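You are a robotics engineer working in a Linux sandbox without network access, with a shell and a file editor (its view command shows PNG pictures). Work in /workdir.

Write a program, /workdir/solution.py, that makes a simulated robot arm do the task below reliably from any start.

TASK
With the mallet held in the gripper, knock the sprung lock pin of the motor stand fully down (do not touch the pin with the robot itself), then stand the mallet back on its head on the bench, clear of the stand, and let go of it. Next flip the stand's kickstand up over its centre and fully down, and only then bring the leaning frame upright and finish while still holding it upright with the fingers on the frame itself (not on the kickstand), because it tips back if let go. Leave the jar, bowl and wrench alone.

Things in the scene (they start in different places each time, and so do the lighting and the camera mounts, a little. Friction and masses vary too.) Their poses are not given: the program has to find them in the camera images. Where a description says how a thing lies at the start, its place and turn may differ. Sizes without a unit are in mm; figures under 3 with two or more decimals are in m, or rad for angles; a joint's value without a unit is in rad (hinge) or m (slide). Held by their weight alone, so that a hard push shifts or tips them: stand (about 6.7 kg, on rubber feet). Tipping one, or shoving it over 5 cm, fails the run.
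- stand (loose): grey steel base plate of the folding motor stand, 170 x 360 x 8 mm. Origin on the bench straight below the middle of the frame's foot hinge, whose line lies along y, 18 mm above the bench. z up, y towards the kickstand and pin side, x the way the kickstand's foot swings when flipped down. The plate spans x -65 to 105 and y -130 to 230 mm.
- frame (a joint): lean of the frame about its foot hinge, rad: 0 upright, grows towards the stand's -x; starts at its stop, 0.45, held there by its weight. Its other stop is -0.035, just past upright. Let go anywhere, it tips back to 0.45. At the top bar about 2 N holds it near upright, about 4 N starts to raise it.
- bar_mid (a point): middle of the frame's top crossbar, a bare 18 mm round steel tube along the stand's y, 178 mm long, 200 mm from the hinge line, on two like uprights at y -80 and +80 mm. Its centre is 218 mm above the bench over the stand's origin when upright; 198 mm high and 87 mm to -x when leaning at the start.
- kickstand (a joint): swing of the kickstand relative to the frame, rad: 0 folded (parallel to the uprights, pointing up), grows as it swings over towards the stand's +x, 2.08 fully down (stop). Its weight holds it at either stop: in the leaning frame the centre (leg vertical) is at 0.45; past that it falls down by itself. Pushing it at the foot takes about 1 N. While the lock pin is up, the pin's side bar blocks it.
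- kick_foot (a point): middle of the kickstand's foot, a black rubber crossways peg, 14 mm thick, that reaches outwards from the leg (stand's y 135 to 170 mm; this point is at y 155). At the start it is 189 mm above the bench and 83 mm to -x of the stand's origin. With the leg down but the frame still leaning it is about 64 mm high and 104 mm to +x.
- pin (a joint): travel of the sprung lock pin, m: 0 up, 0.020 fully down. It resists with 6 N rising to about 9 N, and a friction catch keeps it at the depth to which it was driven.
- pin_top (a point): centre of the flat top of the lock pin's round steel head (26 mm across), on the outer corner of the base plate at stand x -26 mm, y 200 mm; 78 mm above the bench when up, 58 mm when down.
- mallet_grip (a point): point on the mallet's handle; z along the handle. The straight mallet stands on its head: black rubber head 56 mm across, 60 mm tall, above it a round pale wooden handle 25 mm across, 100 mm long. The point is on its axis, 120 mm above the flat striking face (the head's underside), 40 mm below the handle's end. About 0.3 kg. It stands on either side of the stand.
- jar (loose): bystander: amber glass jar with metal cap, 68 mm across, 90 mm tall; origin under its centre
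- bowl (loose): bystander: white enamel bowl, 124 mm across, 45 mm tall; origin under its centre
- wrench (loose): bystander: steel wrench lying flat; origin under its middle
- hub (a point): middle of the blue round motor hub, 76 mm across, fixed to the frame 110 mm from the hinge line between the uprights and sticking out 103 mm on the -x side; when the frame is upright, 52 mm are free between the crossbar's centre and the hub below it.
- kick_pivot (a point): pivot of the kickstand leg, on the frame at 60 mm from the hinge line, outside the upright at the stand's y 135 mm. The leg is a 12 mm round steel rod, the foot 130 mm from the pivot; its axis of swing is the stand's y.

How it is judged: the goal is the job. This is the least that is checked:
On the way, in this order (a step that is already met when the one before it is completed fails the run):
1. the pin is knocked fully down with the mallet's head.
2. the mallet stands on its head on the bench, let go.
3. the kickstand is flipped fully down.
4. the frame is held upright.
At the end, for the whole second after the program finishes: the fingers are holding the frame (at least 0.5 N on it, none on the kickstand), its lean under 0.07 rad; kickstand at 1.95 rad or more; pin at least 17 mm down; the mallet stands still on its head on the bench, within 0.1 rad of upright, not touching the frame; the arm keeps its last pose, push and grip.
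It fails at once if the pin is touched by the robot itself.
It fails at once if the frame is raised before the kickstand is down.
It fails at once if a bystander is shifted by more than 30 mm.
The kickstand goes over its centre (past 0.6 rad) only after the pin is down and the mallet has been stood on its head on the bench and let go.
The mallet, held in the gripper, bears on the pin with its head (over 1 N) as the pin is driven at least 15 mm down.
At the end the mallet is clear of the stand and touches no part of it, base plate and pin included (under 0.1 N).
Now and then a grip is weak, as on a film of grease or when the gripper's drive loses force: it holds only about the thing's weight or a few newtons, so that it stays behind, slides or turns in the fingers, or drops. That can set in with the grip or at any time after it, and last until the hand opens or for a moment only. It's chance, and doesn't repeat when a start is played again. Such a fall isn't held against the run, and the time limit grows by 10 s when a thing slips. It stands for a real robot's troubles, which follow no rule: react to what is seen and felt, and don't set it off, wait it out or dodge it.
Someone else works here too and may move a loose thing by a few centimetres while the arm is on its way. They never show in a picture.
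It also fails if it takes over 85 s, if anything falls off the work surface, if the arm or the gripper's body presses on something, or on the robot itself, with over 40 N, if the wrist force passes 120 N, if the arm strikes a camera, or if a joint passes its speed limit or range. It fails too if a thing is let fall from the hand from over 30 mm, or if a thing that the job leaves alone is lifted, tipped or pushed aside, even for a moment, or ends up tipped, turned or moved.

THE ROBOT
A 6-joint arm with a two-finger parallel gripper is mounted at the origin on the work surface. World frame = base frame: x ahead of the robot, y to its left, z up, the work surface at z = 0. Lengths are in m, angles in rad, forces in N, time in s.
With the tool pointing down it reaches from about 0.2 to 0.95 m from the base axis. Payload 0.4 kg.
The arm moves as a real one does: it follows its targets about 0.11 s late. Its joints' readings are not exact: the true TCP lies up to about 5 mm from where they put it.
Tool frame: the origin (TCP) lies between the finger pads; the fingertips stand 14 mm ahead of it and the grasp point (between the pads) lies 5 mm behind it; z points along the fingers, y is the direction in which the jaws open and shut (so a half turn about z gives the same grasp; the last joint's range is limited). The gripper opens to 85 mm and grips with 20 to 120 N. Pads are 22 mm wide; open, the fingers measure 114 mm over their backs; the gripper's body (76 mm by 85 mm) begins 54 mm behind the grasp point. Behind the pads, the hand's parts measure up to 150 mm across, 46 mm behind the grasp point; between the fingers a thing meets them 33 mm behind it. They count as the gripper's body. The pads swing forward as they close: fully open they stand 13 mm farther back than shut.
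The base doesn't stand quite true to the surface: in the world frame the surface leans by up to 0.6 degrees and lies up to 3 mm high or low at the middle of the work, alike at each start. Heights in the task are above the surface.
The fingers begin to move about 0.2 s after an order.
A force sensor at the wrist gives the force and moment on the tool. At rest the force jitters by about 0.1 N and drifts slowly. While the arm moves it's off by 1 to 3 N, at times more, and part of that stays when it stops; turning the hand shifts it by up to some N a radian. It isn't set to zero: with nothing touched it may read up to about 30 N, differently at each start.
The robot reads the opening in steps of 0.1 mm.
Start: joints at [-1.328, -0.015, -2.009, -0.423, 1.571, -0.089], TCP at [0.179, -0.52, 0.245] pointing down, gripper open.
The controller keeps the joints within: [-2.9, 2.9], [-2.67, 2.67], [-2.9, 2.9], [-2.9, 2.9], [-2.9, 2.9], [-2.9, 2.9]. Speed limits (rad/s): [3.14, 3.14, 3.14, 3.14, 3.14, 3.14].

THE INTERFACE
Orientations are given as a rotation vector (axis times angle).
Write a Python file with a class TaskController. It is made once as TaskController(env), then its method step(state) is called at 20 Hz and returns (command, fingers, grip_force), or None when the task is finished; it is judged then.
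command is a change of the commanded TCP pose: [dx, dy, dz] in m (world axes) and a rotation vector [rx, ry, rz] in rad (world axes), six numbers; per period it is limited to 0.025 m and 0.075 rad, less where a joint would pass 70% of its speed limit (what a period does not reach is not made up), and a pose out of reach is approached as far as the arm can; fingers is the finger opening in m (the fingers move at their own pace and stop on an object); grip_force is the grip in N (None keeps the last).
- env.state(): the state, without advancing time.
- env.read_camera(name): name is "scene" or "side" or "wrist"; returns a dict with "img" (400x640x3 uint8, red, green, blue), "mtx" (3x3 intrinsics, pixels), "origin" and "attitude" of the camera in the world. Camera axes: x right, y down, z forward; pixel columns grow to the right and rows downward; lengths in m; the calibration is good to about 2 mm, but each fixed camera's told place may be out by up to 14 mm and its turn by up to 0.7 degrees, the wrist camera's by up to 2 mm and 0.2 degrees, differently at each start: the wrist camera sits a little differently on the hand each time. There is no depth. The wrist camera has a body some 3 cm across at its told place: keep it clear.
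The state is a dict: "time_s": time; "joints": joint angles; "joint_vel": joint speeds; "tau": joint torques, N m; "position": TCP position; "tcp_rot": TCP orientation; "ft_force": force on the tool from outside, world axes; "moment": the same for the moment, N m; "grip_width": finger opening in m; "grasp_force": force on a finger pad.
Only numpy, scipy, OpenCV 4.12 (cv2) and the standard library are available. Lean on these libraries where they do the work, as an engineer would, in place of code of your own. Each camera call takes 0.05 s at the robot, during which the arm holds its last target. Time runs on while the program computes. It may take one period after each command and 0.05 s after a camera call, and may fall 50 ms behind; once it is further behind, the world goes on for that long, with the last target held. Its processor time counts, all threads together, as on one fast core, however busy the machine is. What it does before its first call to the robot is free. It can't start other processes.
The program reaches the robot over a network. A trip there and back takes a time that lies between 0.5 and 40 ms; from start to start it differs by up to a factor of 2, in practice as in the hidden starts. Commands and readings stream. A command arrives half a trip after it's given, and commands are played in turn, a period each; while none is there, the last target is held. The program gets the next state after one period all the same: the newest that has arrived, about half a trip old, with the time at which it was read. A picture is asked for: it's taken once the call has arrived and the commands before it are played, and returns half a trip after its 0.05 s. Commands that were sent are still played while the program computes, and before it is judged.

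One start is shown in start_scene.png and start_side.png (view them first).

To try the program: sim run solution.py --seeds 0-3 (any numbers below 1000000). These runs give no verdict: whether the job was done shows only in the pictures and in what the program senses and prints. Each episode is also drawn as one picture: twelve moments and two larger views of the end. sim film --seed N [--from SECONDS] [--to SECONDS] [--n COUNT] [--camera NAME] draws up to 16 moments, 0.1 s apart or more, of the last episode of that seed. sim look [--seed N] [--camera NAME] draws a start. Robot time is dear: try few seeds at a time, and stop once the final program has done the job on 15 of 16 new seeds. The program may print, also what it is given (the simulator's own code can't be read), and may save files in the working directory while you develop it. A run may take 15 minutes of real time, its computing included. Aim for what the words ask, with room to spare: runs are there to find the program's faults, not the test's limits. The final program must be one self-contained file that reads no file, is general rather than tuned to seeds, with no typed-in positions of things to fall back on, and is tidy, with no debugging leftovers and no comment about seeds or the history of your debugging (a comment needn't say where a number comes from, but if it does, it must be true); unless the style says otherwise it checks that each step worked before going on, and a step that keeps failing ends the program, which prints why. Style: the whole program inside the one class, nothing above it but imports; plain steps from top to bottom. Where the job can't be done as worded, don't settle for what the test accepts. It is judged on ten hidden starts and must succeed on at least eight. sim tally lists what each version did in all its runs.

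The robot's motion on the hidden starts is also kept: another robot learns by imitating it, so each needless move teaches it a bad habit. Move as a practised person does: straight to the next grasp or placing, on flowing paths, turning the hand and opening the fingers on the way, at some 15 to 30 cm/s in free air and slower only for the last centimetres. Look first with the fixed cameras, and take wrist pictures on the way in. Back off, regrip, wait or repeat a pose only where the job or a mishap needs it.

View /workdir/start_scene.png

View /workdir/start_side.png

```bash
cd /workdir; ls -la; sim --help; sim run --help; sim look --help; sim film --help; nproc; python3 -V
```

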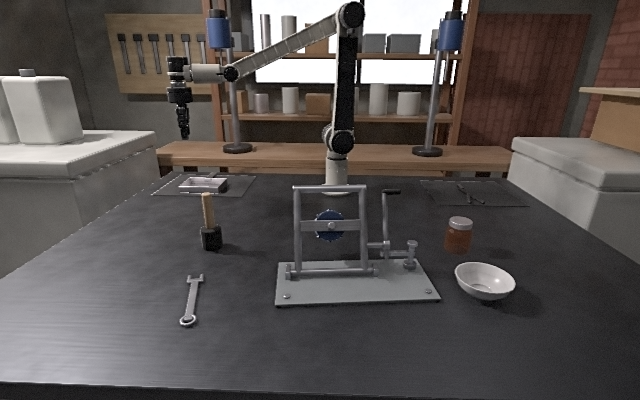

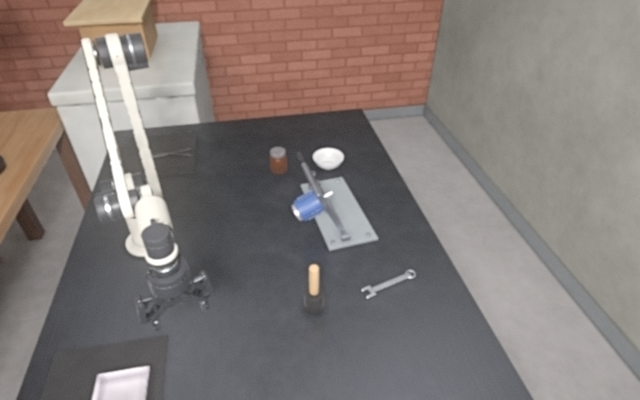

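```text
total 644
drwxr-xr-x  3 agent agent   4096 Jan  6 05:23 .
drwxr-xr-x 23 root  root    4096 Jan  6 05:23 ..
drwxr-xr-x  2 agent agent   4096 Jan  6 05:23 pics
-rw-r--r--  1 agent agent 338225 Jan  1  1970 start_scene.png
-rw-r--r--  1 agent agent 304453 Jan  1  1970 start_side.png
usage: sim [-h] {run,look,film,tally} ...

positional arguments:
  {run,look,film,tally}

options:
  -h, --help            show this help message and exit
usage: sim run [-h] [--seeds SEEDS] [--film] program

positional arguments:
  program

options:
  -h, --help     show this help message and exit
  --seeds SEEDS
  --film
usage: sim look [-h] [--seed SEED] [--camera CAMERA]

options:
  -h, --help       show this help message and exit
  --seed SEED
  --camera CAMERA
usage: sim film [-h] [--seed SEED] [--from START] [--to STOP] [--n N]
                [--camera CAMERA]

options:
  -h, --help       show this help message and exit
  --seed SEED
  --from START
  --to STOP
  --n N
  --camera CAMERA
4
Python 3.13.15
```

```bash
cd /workdir; for s in 0 1 2; do sim look --seed $s; done; sim look --seed 0 --camera wrist; ls -la pics; python3 -c "import matplotlib" ; pip list 2>/dev/null
```

```text
picture: /workdir/pics/look_1.png
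picture: /workdir/pics/look_2.png
picture: /workdir/pics/look_3.png
picture: /workdir/pics/look_4.png
total 1356
drwxr-xr-x 2 agent agent   4096 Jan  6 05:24 .
drwxr-xr-x 3 agent agent   4096 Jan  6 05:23 ..
-rw-r--r-- 1 agent agent 332843 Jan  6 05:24 look_1.png
-rw-r--r-- 1 agent agent 325831 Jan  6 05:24 look_2.png
-rw-r--r-- 1 agent agent 357543 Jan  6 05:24 look_3.png
-rw-r--r-- 1 agent agent 355606 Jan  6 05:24 look_4.png
Traceback (most recent call last):
  File "<string>", line 1, in <module>
    import matplotlib
ModuleNotFoundError: No module named 'matplotlib'
```

```bash
cd /workdir; mkdir -p d; cat > grab.py <<'E'
import numpy as np, cv2, pickle, os, time
class TaskController:
    def __init__(s, env):
        s.env=env
    def step(s, st):
        d={n:s.env.read_camera(n) for n in ("scene","side","wrist")}
        d['st']=st
        k=len([f for f in os.listdir('/workdir/d') if f.startswith('g')])
        pickle.dump(d,open('/workdir/d/g%02d.pkl'%k,'wb'))
        if k==0:
            print(st)
            for n in ("scene","side","wrist"): print({a:b for a,b in d[n].items() if a!='img'})
        return None
E
time sim run grab.py --seeds 0-11; ls d pics
```

View /workdir/pics/look_4.png

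```text
seed 0: ran (1.52 s)
  peaks (forces smoothed over 0.04 s; joint_speed as a share of its limit): {'wrist_N': 0.02, 'joint_speed': 0.0}
seed 1: ran (1.51 s)
  peaks (forces smoothed over 0.04 s; joint_speed as a share of its limit): {'wrist_N': 0.02, 'joint_speed': 0.0}
seed 2: ran (1.52 s)
  peaks (forces smoothed over 0.04 s; joint_speed as a share of its limit): {'wrist_N': 0.02, 'joint_speed': 0.0}
  printed:
    {'time_s': 0.0, 'joints': array([-1.32647327, -0.01504172, -2.01220675, -0.41891722,  1.57354322,
           -0.08918508]), 'joint_vel': array([-0.00041434, -0.00119448,  0.00087996,  0.00063424,  0.00095343,
           -0.00159549]), 'tau': array([-7.88543864e-02, -1.66733698e+01,  1.36370455e+01, -2.83064902e+00,
           -1.81826433e-02, -6.75154621e-03]), 'position': array([ 0.18007674, -0.51752912,  0.24269768]), 'tcp_rot': array([-2.55368603,  1.81789689,  0.00607416]), 'ft_force': array([ -0.69960924,  -6.58055586, -25.95279207]), 'moment': array([ 0.14492729, -0.39150388,  0.09638973]), 'grasp_force': 0.0, 'grip_width': 0.085384}
    {'mtx': array([[341.64164432,   0.        , 322.33163064],
           [  0.        , 341.64164432, 206.6169013 ],
           [  0.        ,   0.        ,   1.        ]]), 'origin': array([ 1.32250002, -0.01751958,  0.48171901]), 'attitude': array([-1.47332059, -1.51915541,  0.97020136])}
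    {'mtx': array([[423.00530933,   0.        , 316.66011673],
           [  0.        , 423.00530933, 191.43975904],
           [  0.        ,   0.        ,   1.        ]]), 'origin': array([ 0.35056758, -1.10069234,  1.00469713]), 'attitude': array([-2.2173681 ,  0.16022849, -0.1190061 ])}
    {'mtx': array([[386.18391571,   0.        , 320.41851117],
           [  0.        , 386.18391571, 200.91909467],
           [  0.        ,   0.        ,   1.        ]]), 'origin': array([ 0.21822593, -0.57831029,  0.37186384]), 'attitude': array([ 0.51044716, -3.0245388 , -0.43068728])}
seed 3: ran (1.53 s)
  peaks (forces smoothed over 0.04 s; joint_speed as a share of its limit): {'wrist_N': 0.02, 'joint_speed': 0.0}
seed 4: ran (1.54 s)
  peaks (forces smoothed over 0.04 s; joint_speed as a share of its limit): {'wrist_N': 0.02, 'joint_speed': 0.0}
seed 5: ran (1.53 s)
  peaks (forces smoothed over 0.04 s; joint_speed as a share of its limit): {'wrist_N': 0.02, 'joint_speed': 0.0}
seed 6: ran (1.51 s)
  peaks (forces smoothed over 0.04 s; joint_speed as a share of its limit): {'wrist_N': 0.02, 'joint_speed': 0.0}
seed 7: ran (1.51 s)
  peaks (forces smoothed over 0.04 s; joint_speed as a share of its limit): {'wrist_N': 0.02, 'joint_speed': 0.0}
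seed 8: ran (1.52 s)
  peaks (forces smoothed over 0.04 s; joint_speed as a share of its limit): {'wrist_N': 0.02, 'joint_speed': 0.0}
seed 9: ran (1.51 s)
  peaks (forces smoothed over 0.04 s; joint_speed as a share of its limit): {'wrist_N': 0.02, 'joint_speed': 0.0}
seed 10: ran (1.52 s)
  peaks (forces smoothed over 0.04 s; joint_speed as a share of its limit): {'wrist_N': 0.02, 'joint_speed': 0.0}
seed 11: ran (1.51 s)
  peaks (forces smoothed over 0.04 s; joint_speed as a share of its limit): {'wrist_N': 0.02, 'joint_speed': 0.0}
12 run
d:
g00.pkl
g01.pkl
g02.pkl
g03.pkl
g04.pkl
g05.pkl
g06.pkl
g07.pkl
g08.pkl
g09.pkl
g10.pkl
g11.pkl

pics:
look_1.png
look_2.png
look_3.png
look_4.png

real	0m10.316s
user	0m0.029s
sys	0m0.000s
```

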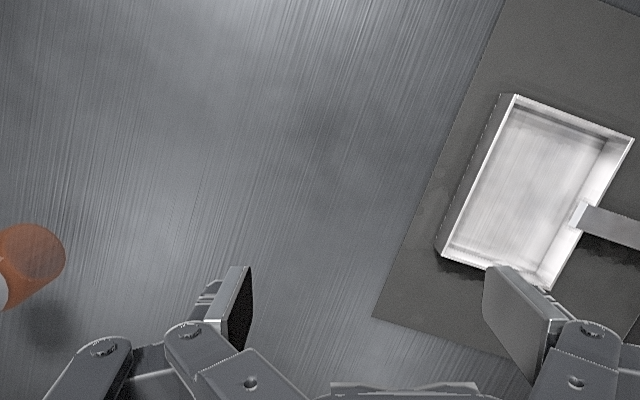

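```bash
cd /workdir; cat > m.py <<'E'
import pickle,cv2,numpy as np
from scipy.spatial.transform import Rotation as R
np.set_printoptions(precision=4,suppress=True)
D=[pickle.load(open('d/g%02d.pkl'%k,'rb')) for k in range(12)]
for n in ('scene','side'):
    im=np.vstack([np.hstack([d[n]['img'] for d in D[i:i+3]]) for i in range(0,12,3)])
    cv2.imwrite(f'pics/all_{n}.png',im[...,::-1])
for d in D:
    st=d['st'];Rt=R.from_rotvec(st['tcp_rot'])
    print(d['scene']['origin'],d['side']['origin'],d['scene']['mtx'][0,0],Rt.inv().apply(d['wrist']['origin']-st['position']),(Rt.inv()*R.from_rotvec(d['wrist']['attitude'])).as_rotvec())
print((Rt.inv()*R.from_rotvec(d['wrist']['attitude'])).as_matrix(),Rt.as_matrix())
E
python3 m.py
```

View /workdir/pics/all_scene.png

View /workdir/pics/all_side.png

```text
[ 1.3225 -0.0175  0.4817] [ 0.3506 -1.1007  1.0047] 341.6416443168139 [ 0.069  -0.0166 -0.1296] [-0.2167 -0.2154  1.5596]
[ 1.3401 -0.0272  0.4879] [ 0.3634 -1.1165  0.9951] 341.6416443168139 [ 0.069  -0.0166 -0.1296] [-0.2167 -0.2154  1.5596]
[ 1.3525 -0.0503  0.4951] [ 0.3467 -1.1131  0.9983] 341.6416443168139 [ 0.069  -0.0166 -0.1296] [-0.2167 -0.2154  1.5596]
[ 1.3421 -0.0159  0.4831] [ 0.3639 -1.0949  0.995 ] 341.6416443168139 [ 0.069  -0.0166 -0.1296] [-0.2167 -0.2154  1.5596]
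[ 1.3564 -0.0156  0.4991] [ 0.345  -1.0818  0.9913] 341.6416443168139 [ 0.069  -0.0166 -0.1296] [-0.2167 -0.2154  1.5595]
[ 1.3685 -0.024   0.4885] [ 0.3488 -1.1178  1.0178] 341.6416443168139 [ 0.069  -0.0166 -0.1296] [-0.2167 -0.2154  1.5596]
[ 1.3647 -0.0277  0.4842] [ 0.3396 -1.1077  0.9934] 341.6416443168139 [ 0.069  -0.0166 -0.1296] [-0.2167 -0.2154  1.5596]
[ 1.3256 -0.0371  0.4652] [ 0.3374 -1.1146  0.997 ] 341.6416443168139 [ 0.069  -0.0166 -0.1296] [-0.2167 -0.2154  1.5596]
[ 1.3633 -0.0296  0.4706] [ 0.3567 -1.0829  0.9967] 341.6416443168139 [ 0.069  -0.0166 -0.1296] [-0.2167 -0.2154  1.5596]
[ 1.3188 -0.0259  0.4946] [ 0.3374 -1.0896  0.994 ] 341.6416443168139 [ 0.069  -0.0166 -0.1296] [-0.2167 -0.2154  1.5596]
[ 1.3565 -0.0064  0.484 ] [ 0.3693 -1.0998  0.9989] 341.6416443168139 [ 0.069  -0.0166 -0.1296] [-0.2167 -0.2154  1.5596]
[ 1.3329 -0.0332  0.4969] [ 0.3662 -1.1278  1.0114] 341.6416443168139 [ 0.069  -0.0166 -0.1296] [-0.2167 -0.2154  1.5596]
[[ 0.0005 -0.9623 -0.2718]
 [ 1.      0.0003  0.0009]
 [-0.0008 -0.2718  0.9623]] [[ 0.3274 -0.9449  0.0009]
 [-0.9449 -0.3273  0.0079]
 [-0.0072 -0.0034 -1.    ]]
```

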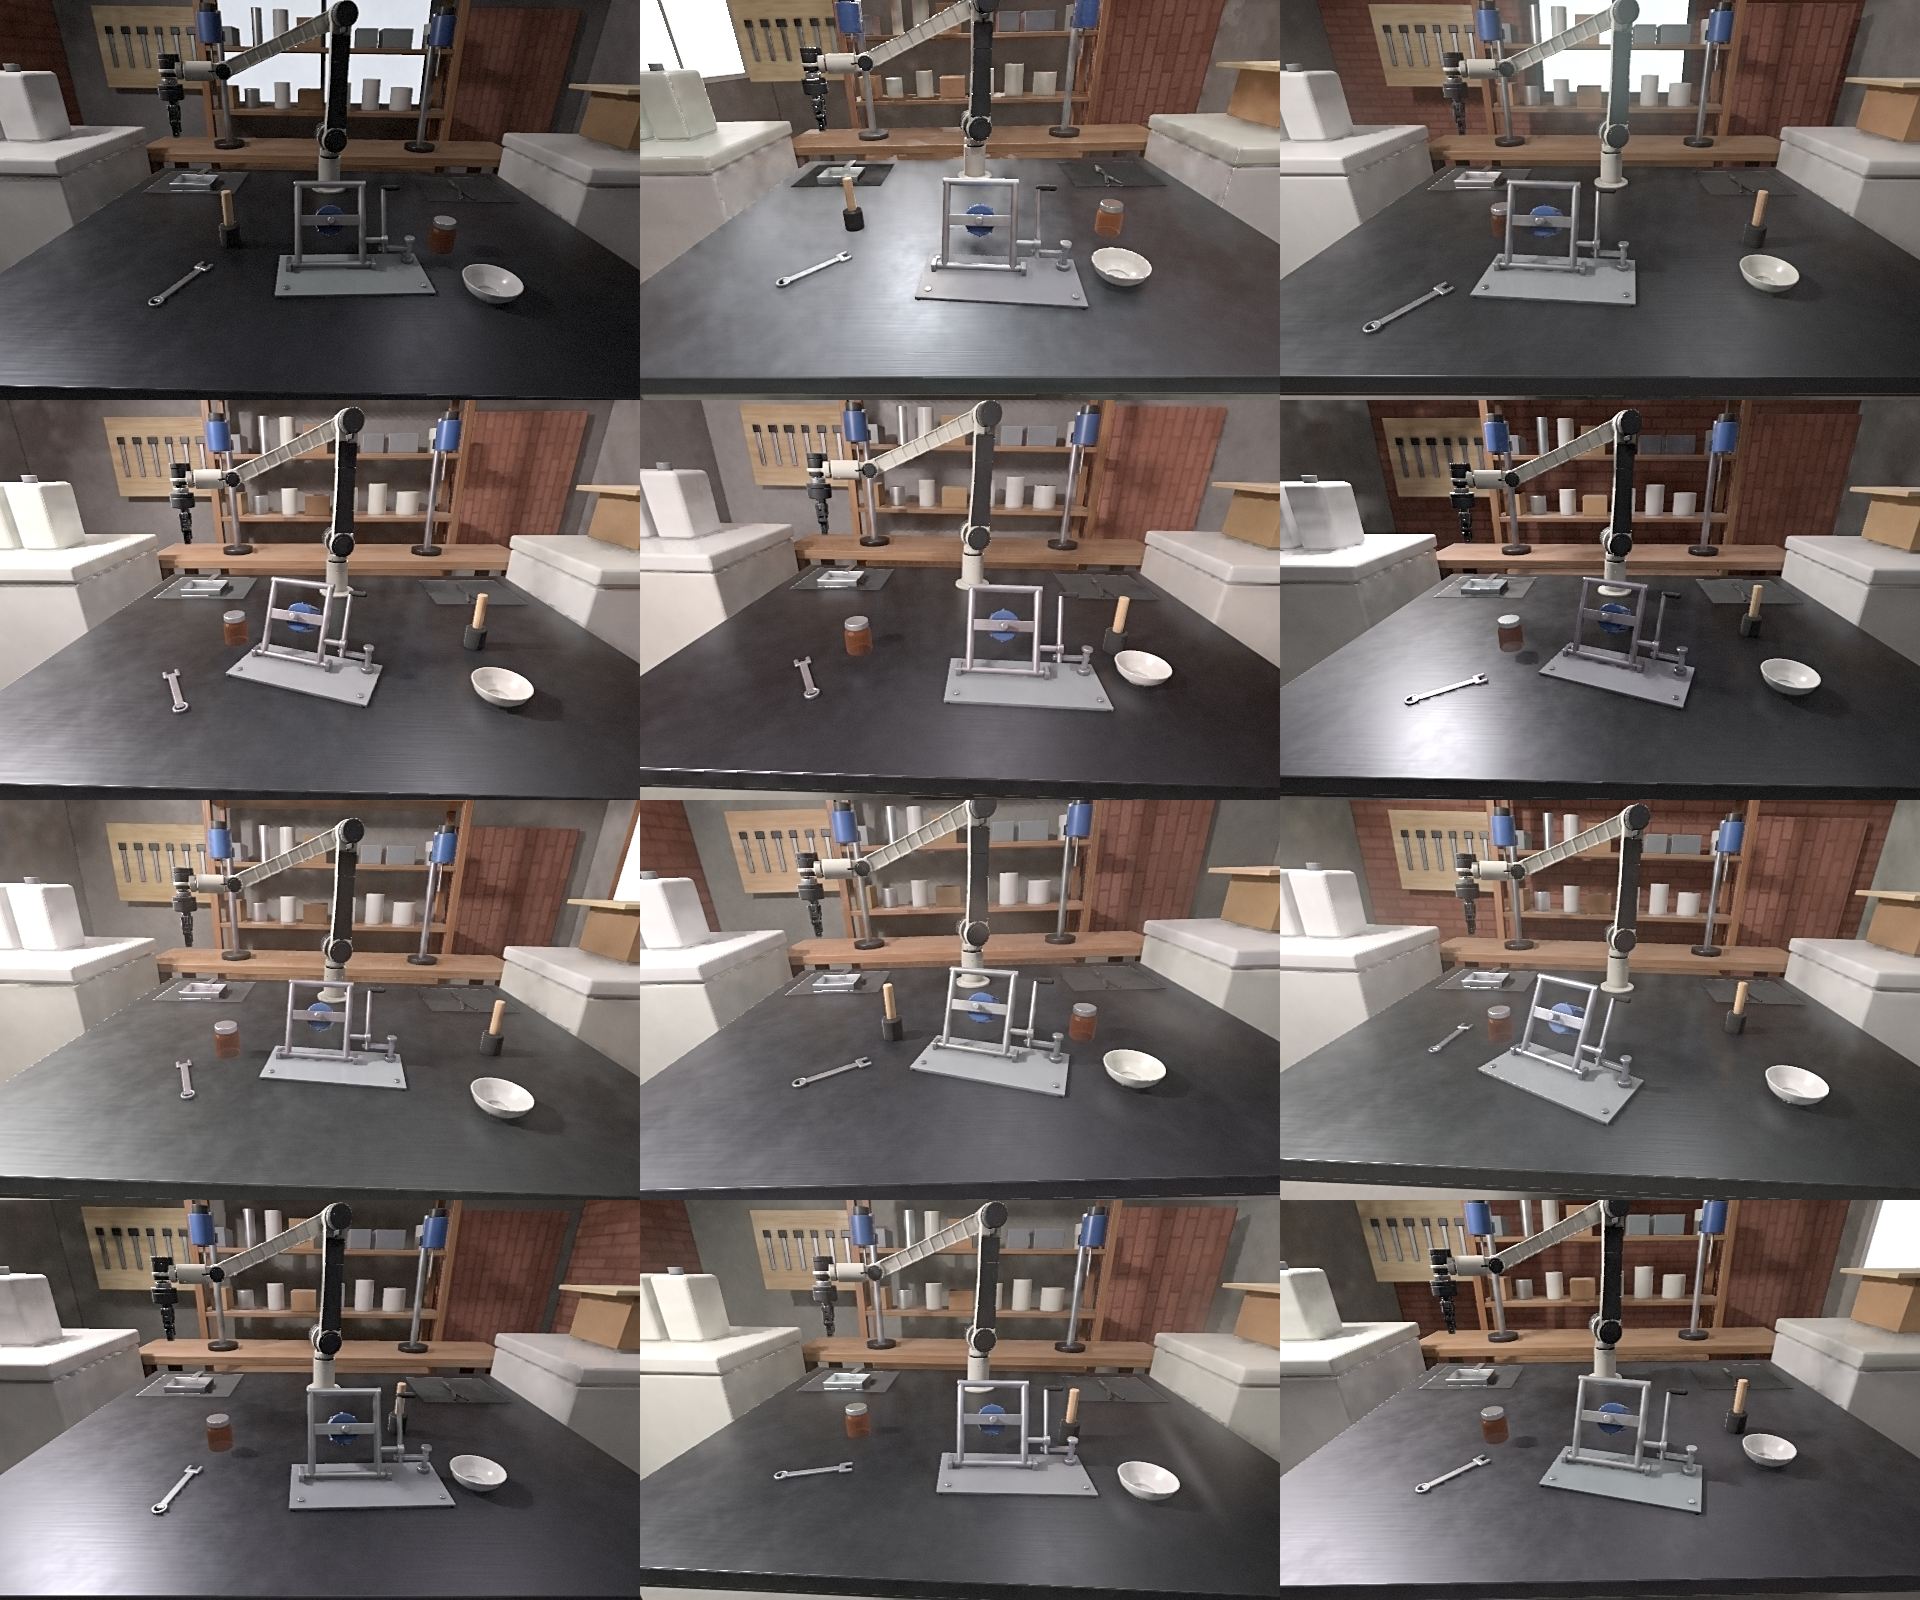

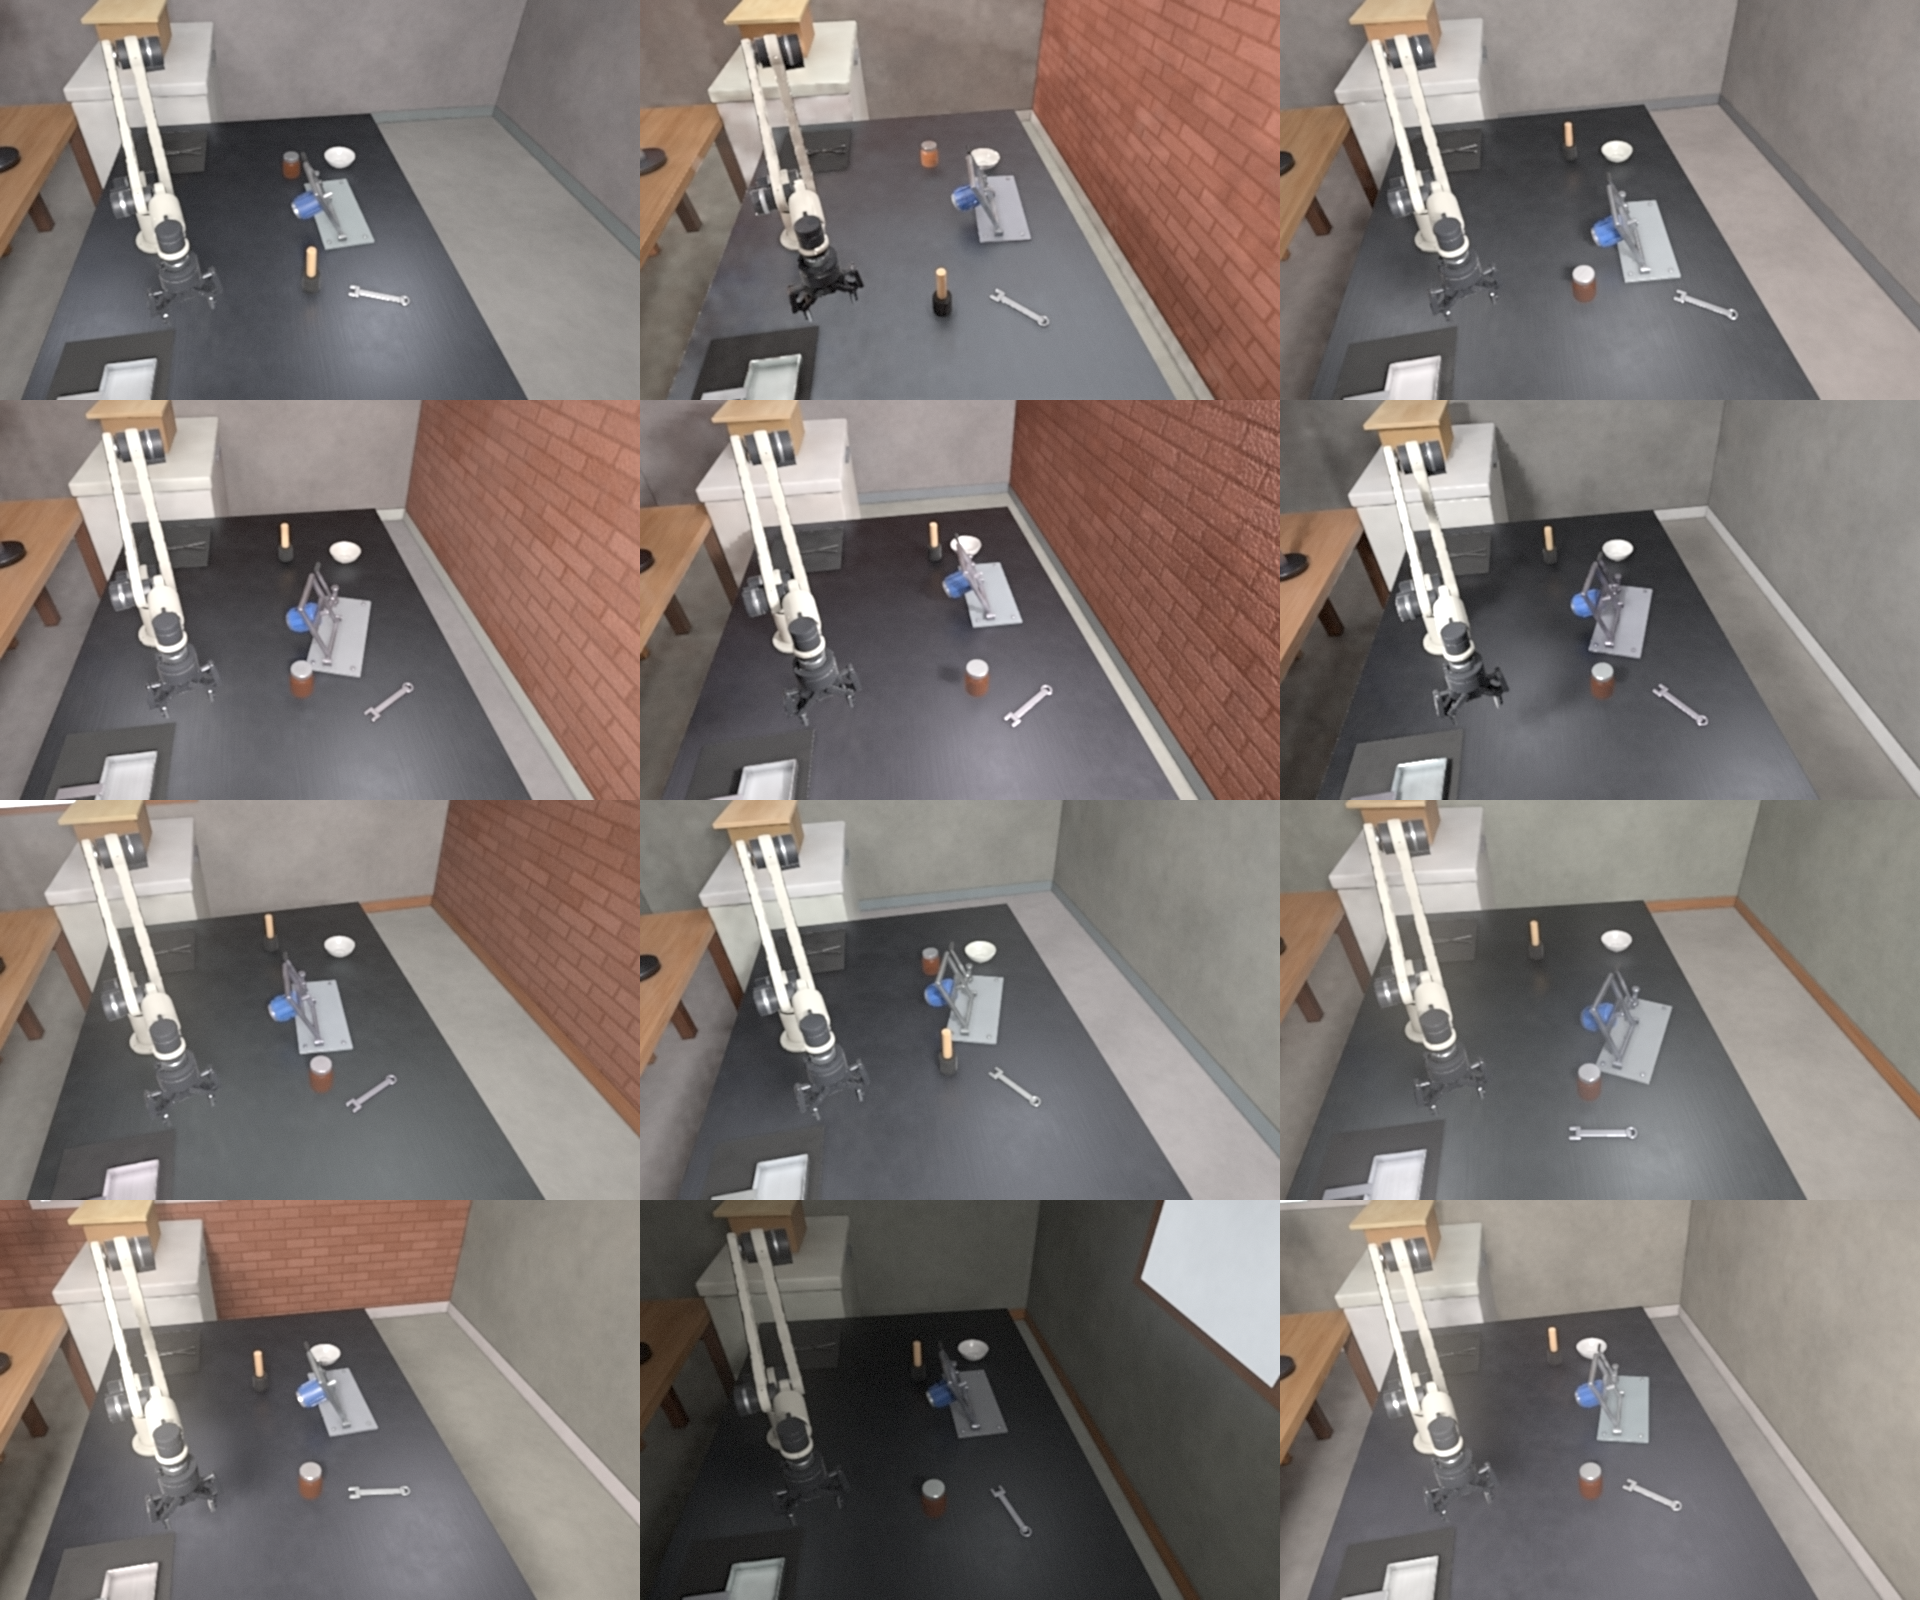

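```bash
cd /workdir; cat > m2.py <<'E'
import pickle,cv2,numpy as np
D=[pickle.load(open('d/g%02d.pkl'%k,'rb')) for k in range(12)]
z=lambda im,x,y:cv2.resize(im[y:y+160,x:x+200],None,fx=4,fy=4,interpolation=cv2.INTER_CUBIC)
im=np.vstack([np.hstack([z(D[8]['scene']['img'],180,165),z(D[1]['scene']['img'],265,160)]),np.hstack([z(D[8]['side']['img'],230,140),z(D[1]['side']['img'],250,110)])])
cv2.imwrite('pics/z.png',im[...,::-1])
E
python3 m2.py
```

View /workdir/pics/z.png

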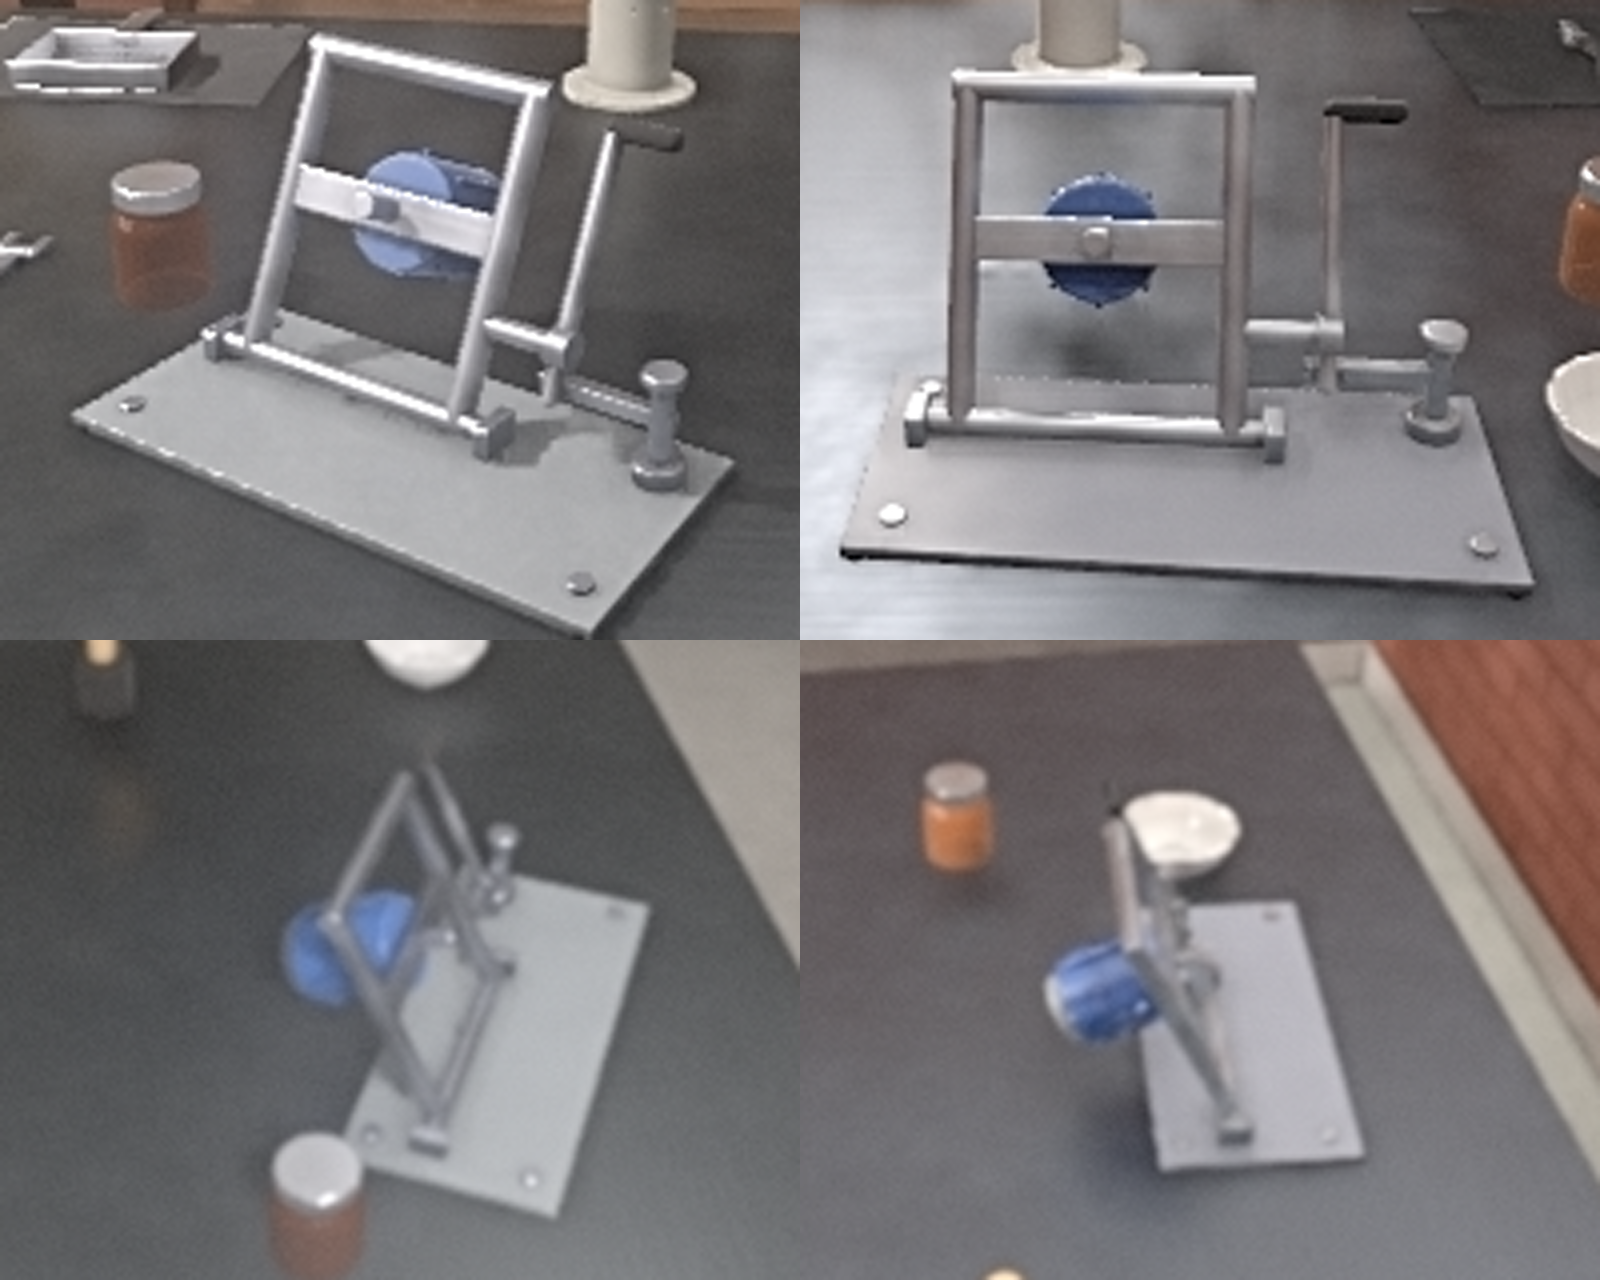

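```bash
cd /workdir; cat > v0.py <<'E'
import numpy as np, cv2
from scipy.spatial.transform import Rotation as R
class V:
    def prep(s,c):
        c=dict(c); c['R']=R.from_rotvec(c['attitude']).as_matrix()
        g=cv2.GaussianBlur(np.sqrt(cv2.cvtColor(c['img'],cv2.COLOR_RGB2GRAY).astype(np.float32)+4),(0,0),.8)
        gx,gy=cv2.Sobel(g,-1,1,0,scale=1/8),cv2.Sobel(g,-1,0,1,scale=1/8)
        w=gx*gx+gy*gy; w=1/(w+.2*np.sqrt(w)+.01)
        c['edges']=cv2.merge([(gx*gx-gy*gy)*w,2*gx*gy*w])
        return c
    def project(s,c,p):
        q=(p-c['origin'])@(c['mtx']@c['R'].T).T
        return q[...,:2]/np.maximum(q[...,2:],1e-3)
    def ray(s,c,uv):
        d=c['R']@np.linalg.solve(c['mtx'],[uv[0],uv[1],1]); return d/np.linalg.norm(d)
    def fp(s,lean,r,y): return np.array([-r*np.sin(lean),y,.018+r*np.cos(lean)])
    def rods(s,lean=.45,kick=0,pin=0):
        f=lambda r,y:s.fp(lean,r,y)
        cs=[(-.065,-.13),(.105,-.13),(.105,.23),(-.065,.23)]
        o=[((*cs[i-1],.008),(*cs[i],.008),0) for i in range(4)]
        o+=[(f(.015,y),f(.19,y),.009) for y in(-.08,.08)]+[(f(.2,-.085),f(.2,.085),.009)]
        leg=np.array([np.sin(kick-lean),0,np.cos(kick-lean)])
        pv=f(.06,.135); ft=pv+.13*leg
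        o+=[(pv+.015*leg,ft,.006),(ft,ft+[0,.035,0],.007)]
        return o
    def outline(s,rods,eye,gap=.012):
        P,T=[],[]
        for a,b,r in rods:
            a,b=np.array(a),np.array(b); L=np.linalg.norm(b-a); n=max(1,int(L/gap)); t=(b-a)/L
            p=a+np.outer((np.arange(n)+.5)/n,b-a)
            side=np.cross(t,a-eye); side*=r/np.linalg.norm(side)
            for sg in((1,-1) if r else (1,)):
                P.append(p+sg*side);T.append(np.tile(t,(n,1)))
        return np.vstack(P),np.vstack(T)
    def score(s,c,edges,rods,pose,shifts):
        Rz=R.from_rotvec([0,0,pose[3]]).as_matrix()
        P,T=s.outline(rods,(c['origin']-pose[:3])@Rz)
        P=P@Rz.T+pose[:3];T=T@Rz.T
        t=s.project(c,P+.002*T)-s.project(c,P); a=2*np.arctan2(t[:,1],t[:,0])
        n=-np.c_[np.cos(a),np.sin(a)].astype(np.float32)
        uv=s.project(c,P[None]+shifts[:,None]).astype(np.float32)
        e=cv2.remap(edges,uv,None,cv2.INTER_LINEAR)
        return e.reshape(len(shifts),-1)@n.ravel()/len(P)
    def fit(s,c,rods,pose,reach,turn):
        px=np.linalg.norm(pose[:3]-c['origin'])/c['mtx'][0,0]
        step=.006
        while step>.0005:
            ed=cv2.GaussianBlur(c['edges'],(0,0),max(.5*step/px,.3))
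            k=np.arange(-round(reach/step),round(reach/step)+1)*step
            sh=np.array([(x,y,0) for x in k for y in k])
            ys=np.arange(-round(turn/step/7),round(turn/step/7)+1)*step*7
            sc=np.array([s.score(c,ed,rods,pose+[0,0,0,y],sh) for y in ys])
            i,j=np.unravel_index(sc.argmax(),sc.shape)
            pose=pose+[*sh[j],ys[i]]
            reach=step*1.5;turn=step*7;step/=2
        return pose,sc.max()
    def hub(s,c):
        h=cv2.cvtColor(c['img'],cv2.COLOR_RGB2HSV)
        m=cv2.inRange(h,(100,90,25),(125,255,255))
        m=cv2.morphologyEx(m,cv2.MORPH_CLOSE,np.ones((9,9),np.uint8))
        n,l,st,ce=cv2.connectedComponentsWithStats(m)
        best=None
        for i in np.argsort(-st[1:,4])+1:
            d=s.ray(c,ce[i]); p=c['origin']+d*(.095-c['origin'][2])/d[2]
            if d[2]<0 and .2<p[0]<1 and abs(p[1])<.6: return p,st[i,4]
    def draw(s,c,rods,pose,k=1):
        im=cv2.resize(c['img'],None,fx=k,fy=k,interpolation=cv2.INTER_CUBIC)
        Rz=R.from_rotvec([0,0,pose[3]]).as_matrix()
        P,T=s.outline(rods,(c['origin']-pose[:3])@Rz,.008)
        for u in s.project(c,P@Rz.T+pose[:3]): cv2.circle(im,tuple(np.round((u+.5)*k-.5).astype(int).tolist()),1,(255,0,0),-1)
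        return im
if __name__=='__main__':
    import pickle,time
    np.set_printoptions(precision=3,suppress=True)
    v=V();ims=[]
    for k in range(12):
        d=pickle.load(open('d/g%02d.pkl'%k,'rb'))
        for n in('side','scene'):
            t=time.time()
            c=v.prep(d[n]);h,a=v.hub(c)
            r=v.fit(c,v.rods(),np.array([h[0]+.085,h[1],0,0]),.06,.8)
            print(k,n,h,a,r,time.time()-t)
            u=v.project(c,r[0][:3]+[0,.03,.08]).astype(int)
            ims.append(v.draw(c,v.rods(),r[0],2)[2*u[1]-160:2*u[1]+160,2*u[0]-200:2*u[0]+200])
    cv2.imwrite('pics/z.png',np.vstack([np.hstack(ims[i:i+4]) for i in range(0,24,4)])[...,::-1])
E
python3 v0.py
```

View /workdir/pics/z.png

```text
0 side [0.52  0.005 0.095] 391 (array([0.621, 0.017, 0.   , 0.058]), np.float32(0.491319)) 0.18836712837219238
0 scene [0.448 0.004 0.095] 135 (array([0.602, 0.007, 0.   , 0.084]), np.float32(0.7233801)) 0.16675972938537598
1 side [ 0.561 -0.019  0.095] 313 (array([ 0.664, -0.015,  0.   , -0.089]), np.float32(0.50549054)) 0.1358633041381836
1 scene [0.542 0.002 0.095] 158 (array([ 0.68 , -0.006,  0.   , -0.079]), np.float32(0.5482941)) 0.1351017951965332
2 side [ 0.537 -0.189  0.095] 514 (array([ 0.641, -0.193,  0.   , -0.084]), np.float32(0.49728402)) 0.13225388526916504
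2 scene [ 0.469 -0.203  0.095] 165 (array([ 0.63 , -0.192,  0.   , -0.032]), np.float32(0.53907806)) 0.13049793243408203
3 side [ 0.476 -0.105  0.095] 547 (array([ 0.572, -0.135,  0.   , -0.331]), np.float32(0.55138797)) 0.12917232513427734
3 scene [ 0.421 -0.107  0.095] 142 (array([ 0.578, -0.125,  0.   , -0.32 ]), np.float32(0.7183717)) 0.13209319114685059
4 side [0.568 0.084 0.095] 349 (array([ 0.672,  0.087,  0.   , -0.042]), np.float32(0.43199775)) 0.13048171997070312
4 scene [0.502 0.077 0.095] 91 (array([ 0.655,  0.068,  0.   , -0.016]), np.float32(0.68741024)) 0.13739609718322754
5 side [0.478 0.007 0.095] 492 (array([ 0.578, -0.026,  0.   , -0.373]), np.float32(0.48767474)) 0.13040399551391602
5 scene [ 0.539 -0.025  0.095] 169 (array([ 0.576, -0.047,  0.   , -0.357]), np.float32(0.61422825)) 0.13271594047546387
6 side [ 0.428 -0.06   0.095] 417 (array([ 0.536, -0.058,  0.   , -0.095]), np.float32(0.45361155)) 0.13096189498901367
6 scene [ 0.328 -0.052  0.095] 60 (array([ 0.424, -0.048,  0.   , -0.105]), np.float32(0.33545116)) 0.13169527053833008
7 side [0.465 0.028 0.095] 448 (array([ 0.563, -0.003,  0.   , -0.352]), np.float32(0.515841)) 0.1300344467163086
7 scene [0.52  0.011 0.095] 112 (array([ 0.559, -0.006,  0.   , -0.331]), np.float32(0.66994274)) 0.13142967224121094
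8 side [ 0.544 -0.102  0.095] 387 (array([ 0.633, -0.15 ,  0.   , -0.504]), np.float32(0.52094865)) 0.1342172622680664
8 scene [ 0.489 -0.122  0.095] 1 (array([ 0.634, -0.169,  0.   , -0.483]), np.float32(0.6525318)) 0.13331055641174316
9 side [0.522 0.044 0.095] 277 (array([0.624, 0.053, 0.   , 0.052]), np.float32(0.48760065)) 0.13072919845581055
9 scene [0.476 0.051 0.095] 165 (array([0.627, 0.047, 0.   , 0.058]), np.float32(0.6968088)) 0.13439631462097168
10 side [0.511 0.01  0.095] 462 (array([0.617, 0.015, 0.   , 0.026]), np.float32(0.441122)) 0.13145160675048828
10 scene [0.487 0.038 0.095] 126 (array([0.637, 0.034, 0.   , 0.021]), np.float32(0.71275)) 0.13479256629943848
11 side [0.526 0.017 0.095] 274 (array([ 0.636,  0.001,  0.   , -0.289]), np.float32(0.46446586)) 0.1357109546661377
11 scene [0.482 0.001 0.095] 160 (array([ 0.629, -0.025,  0.   , -0.268]), np.float32(0.70388705)) 0.13335323333740234
```

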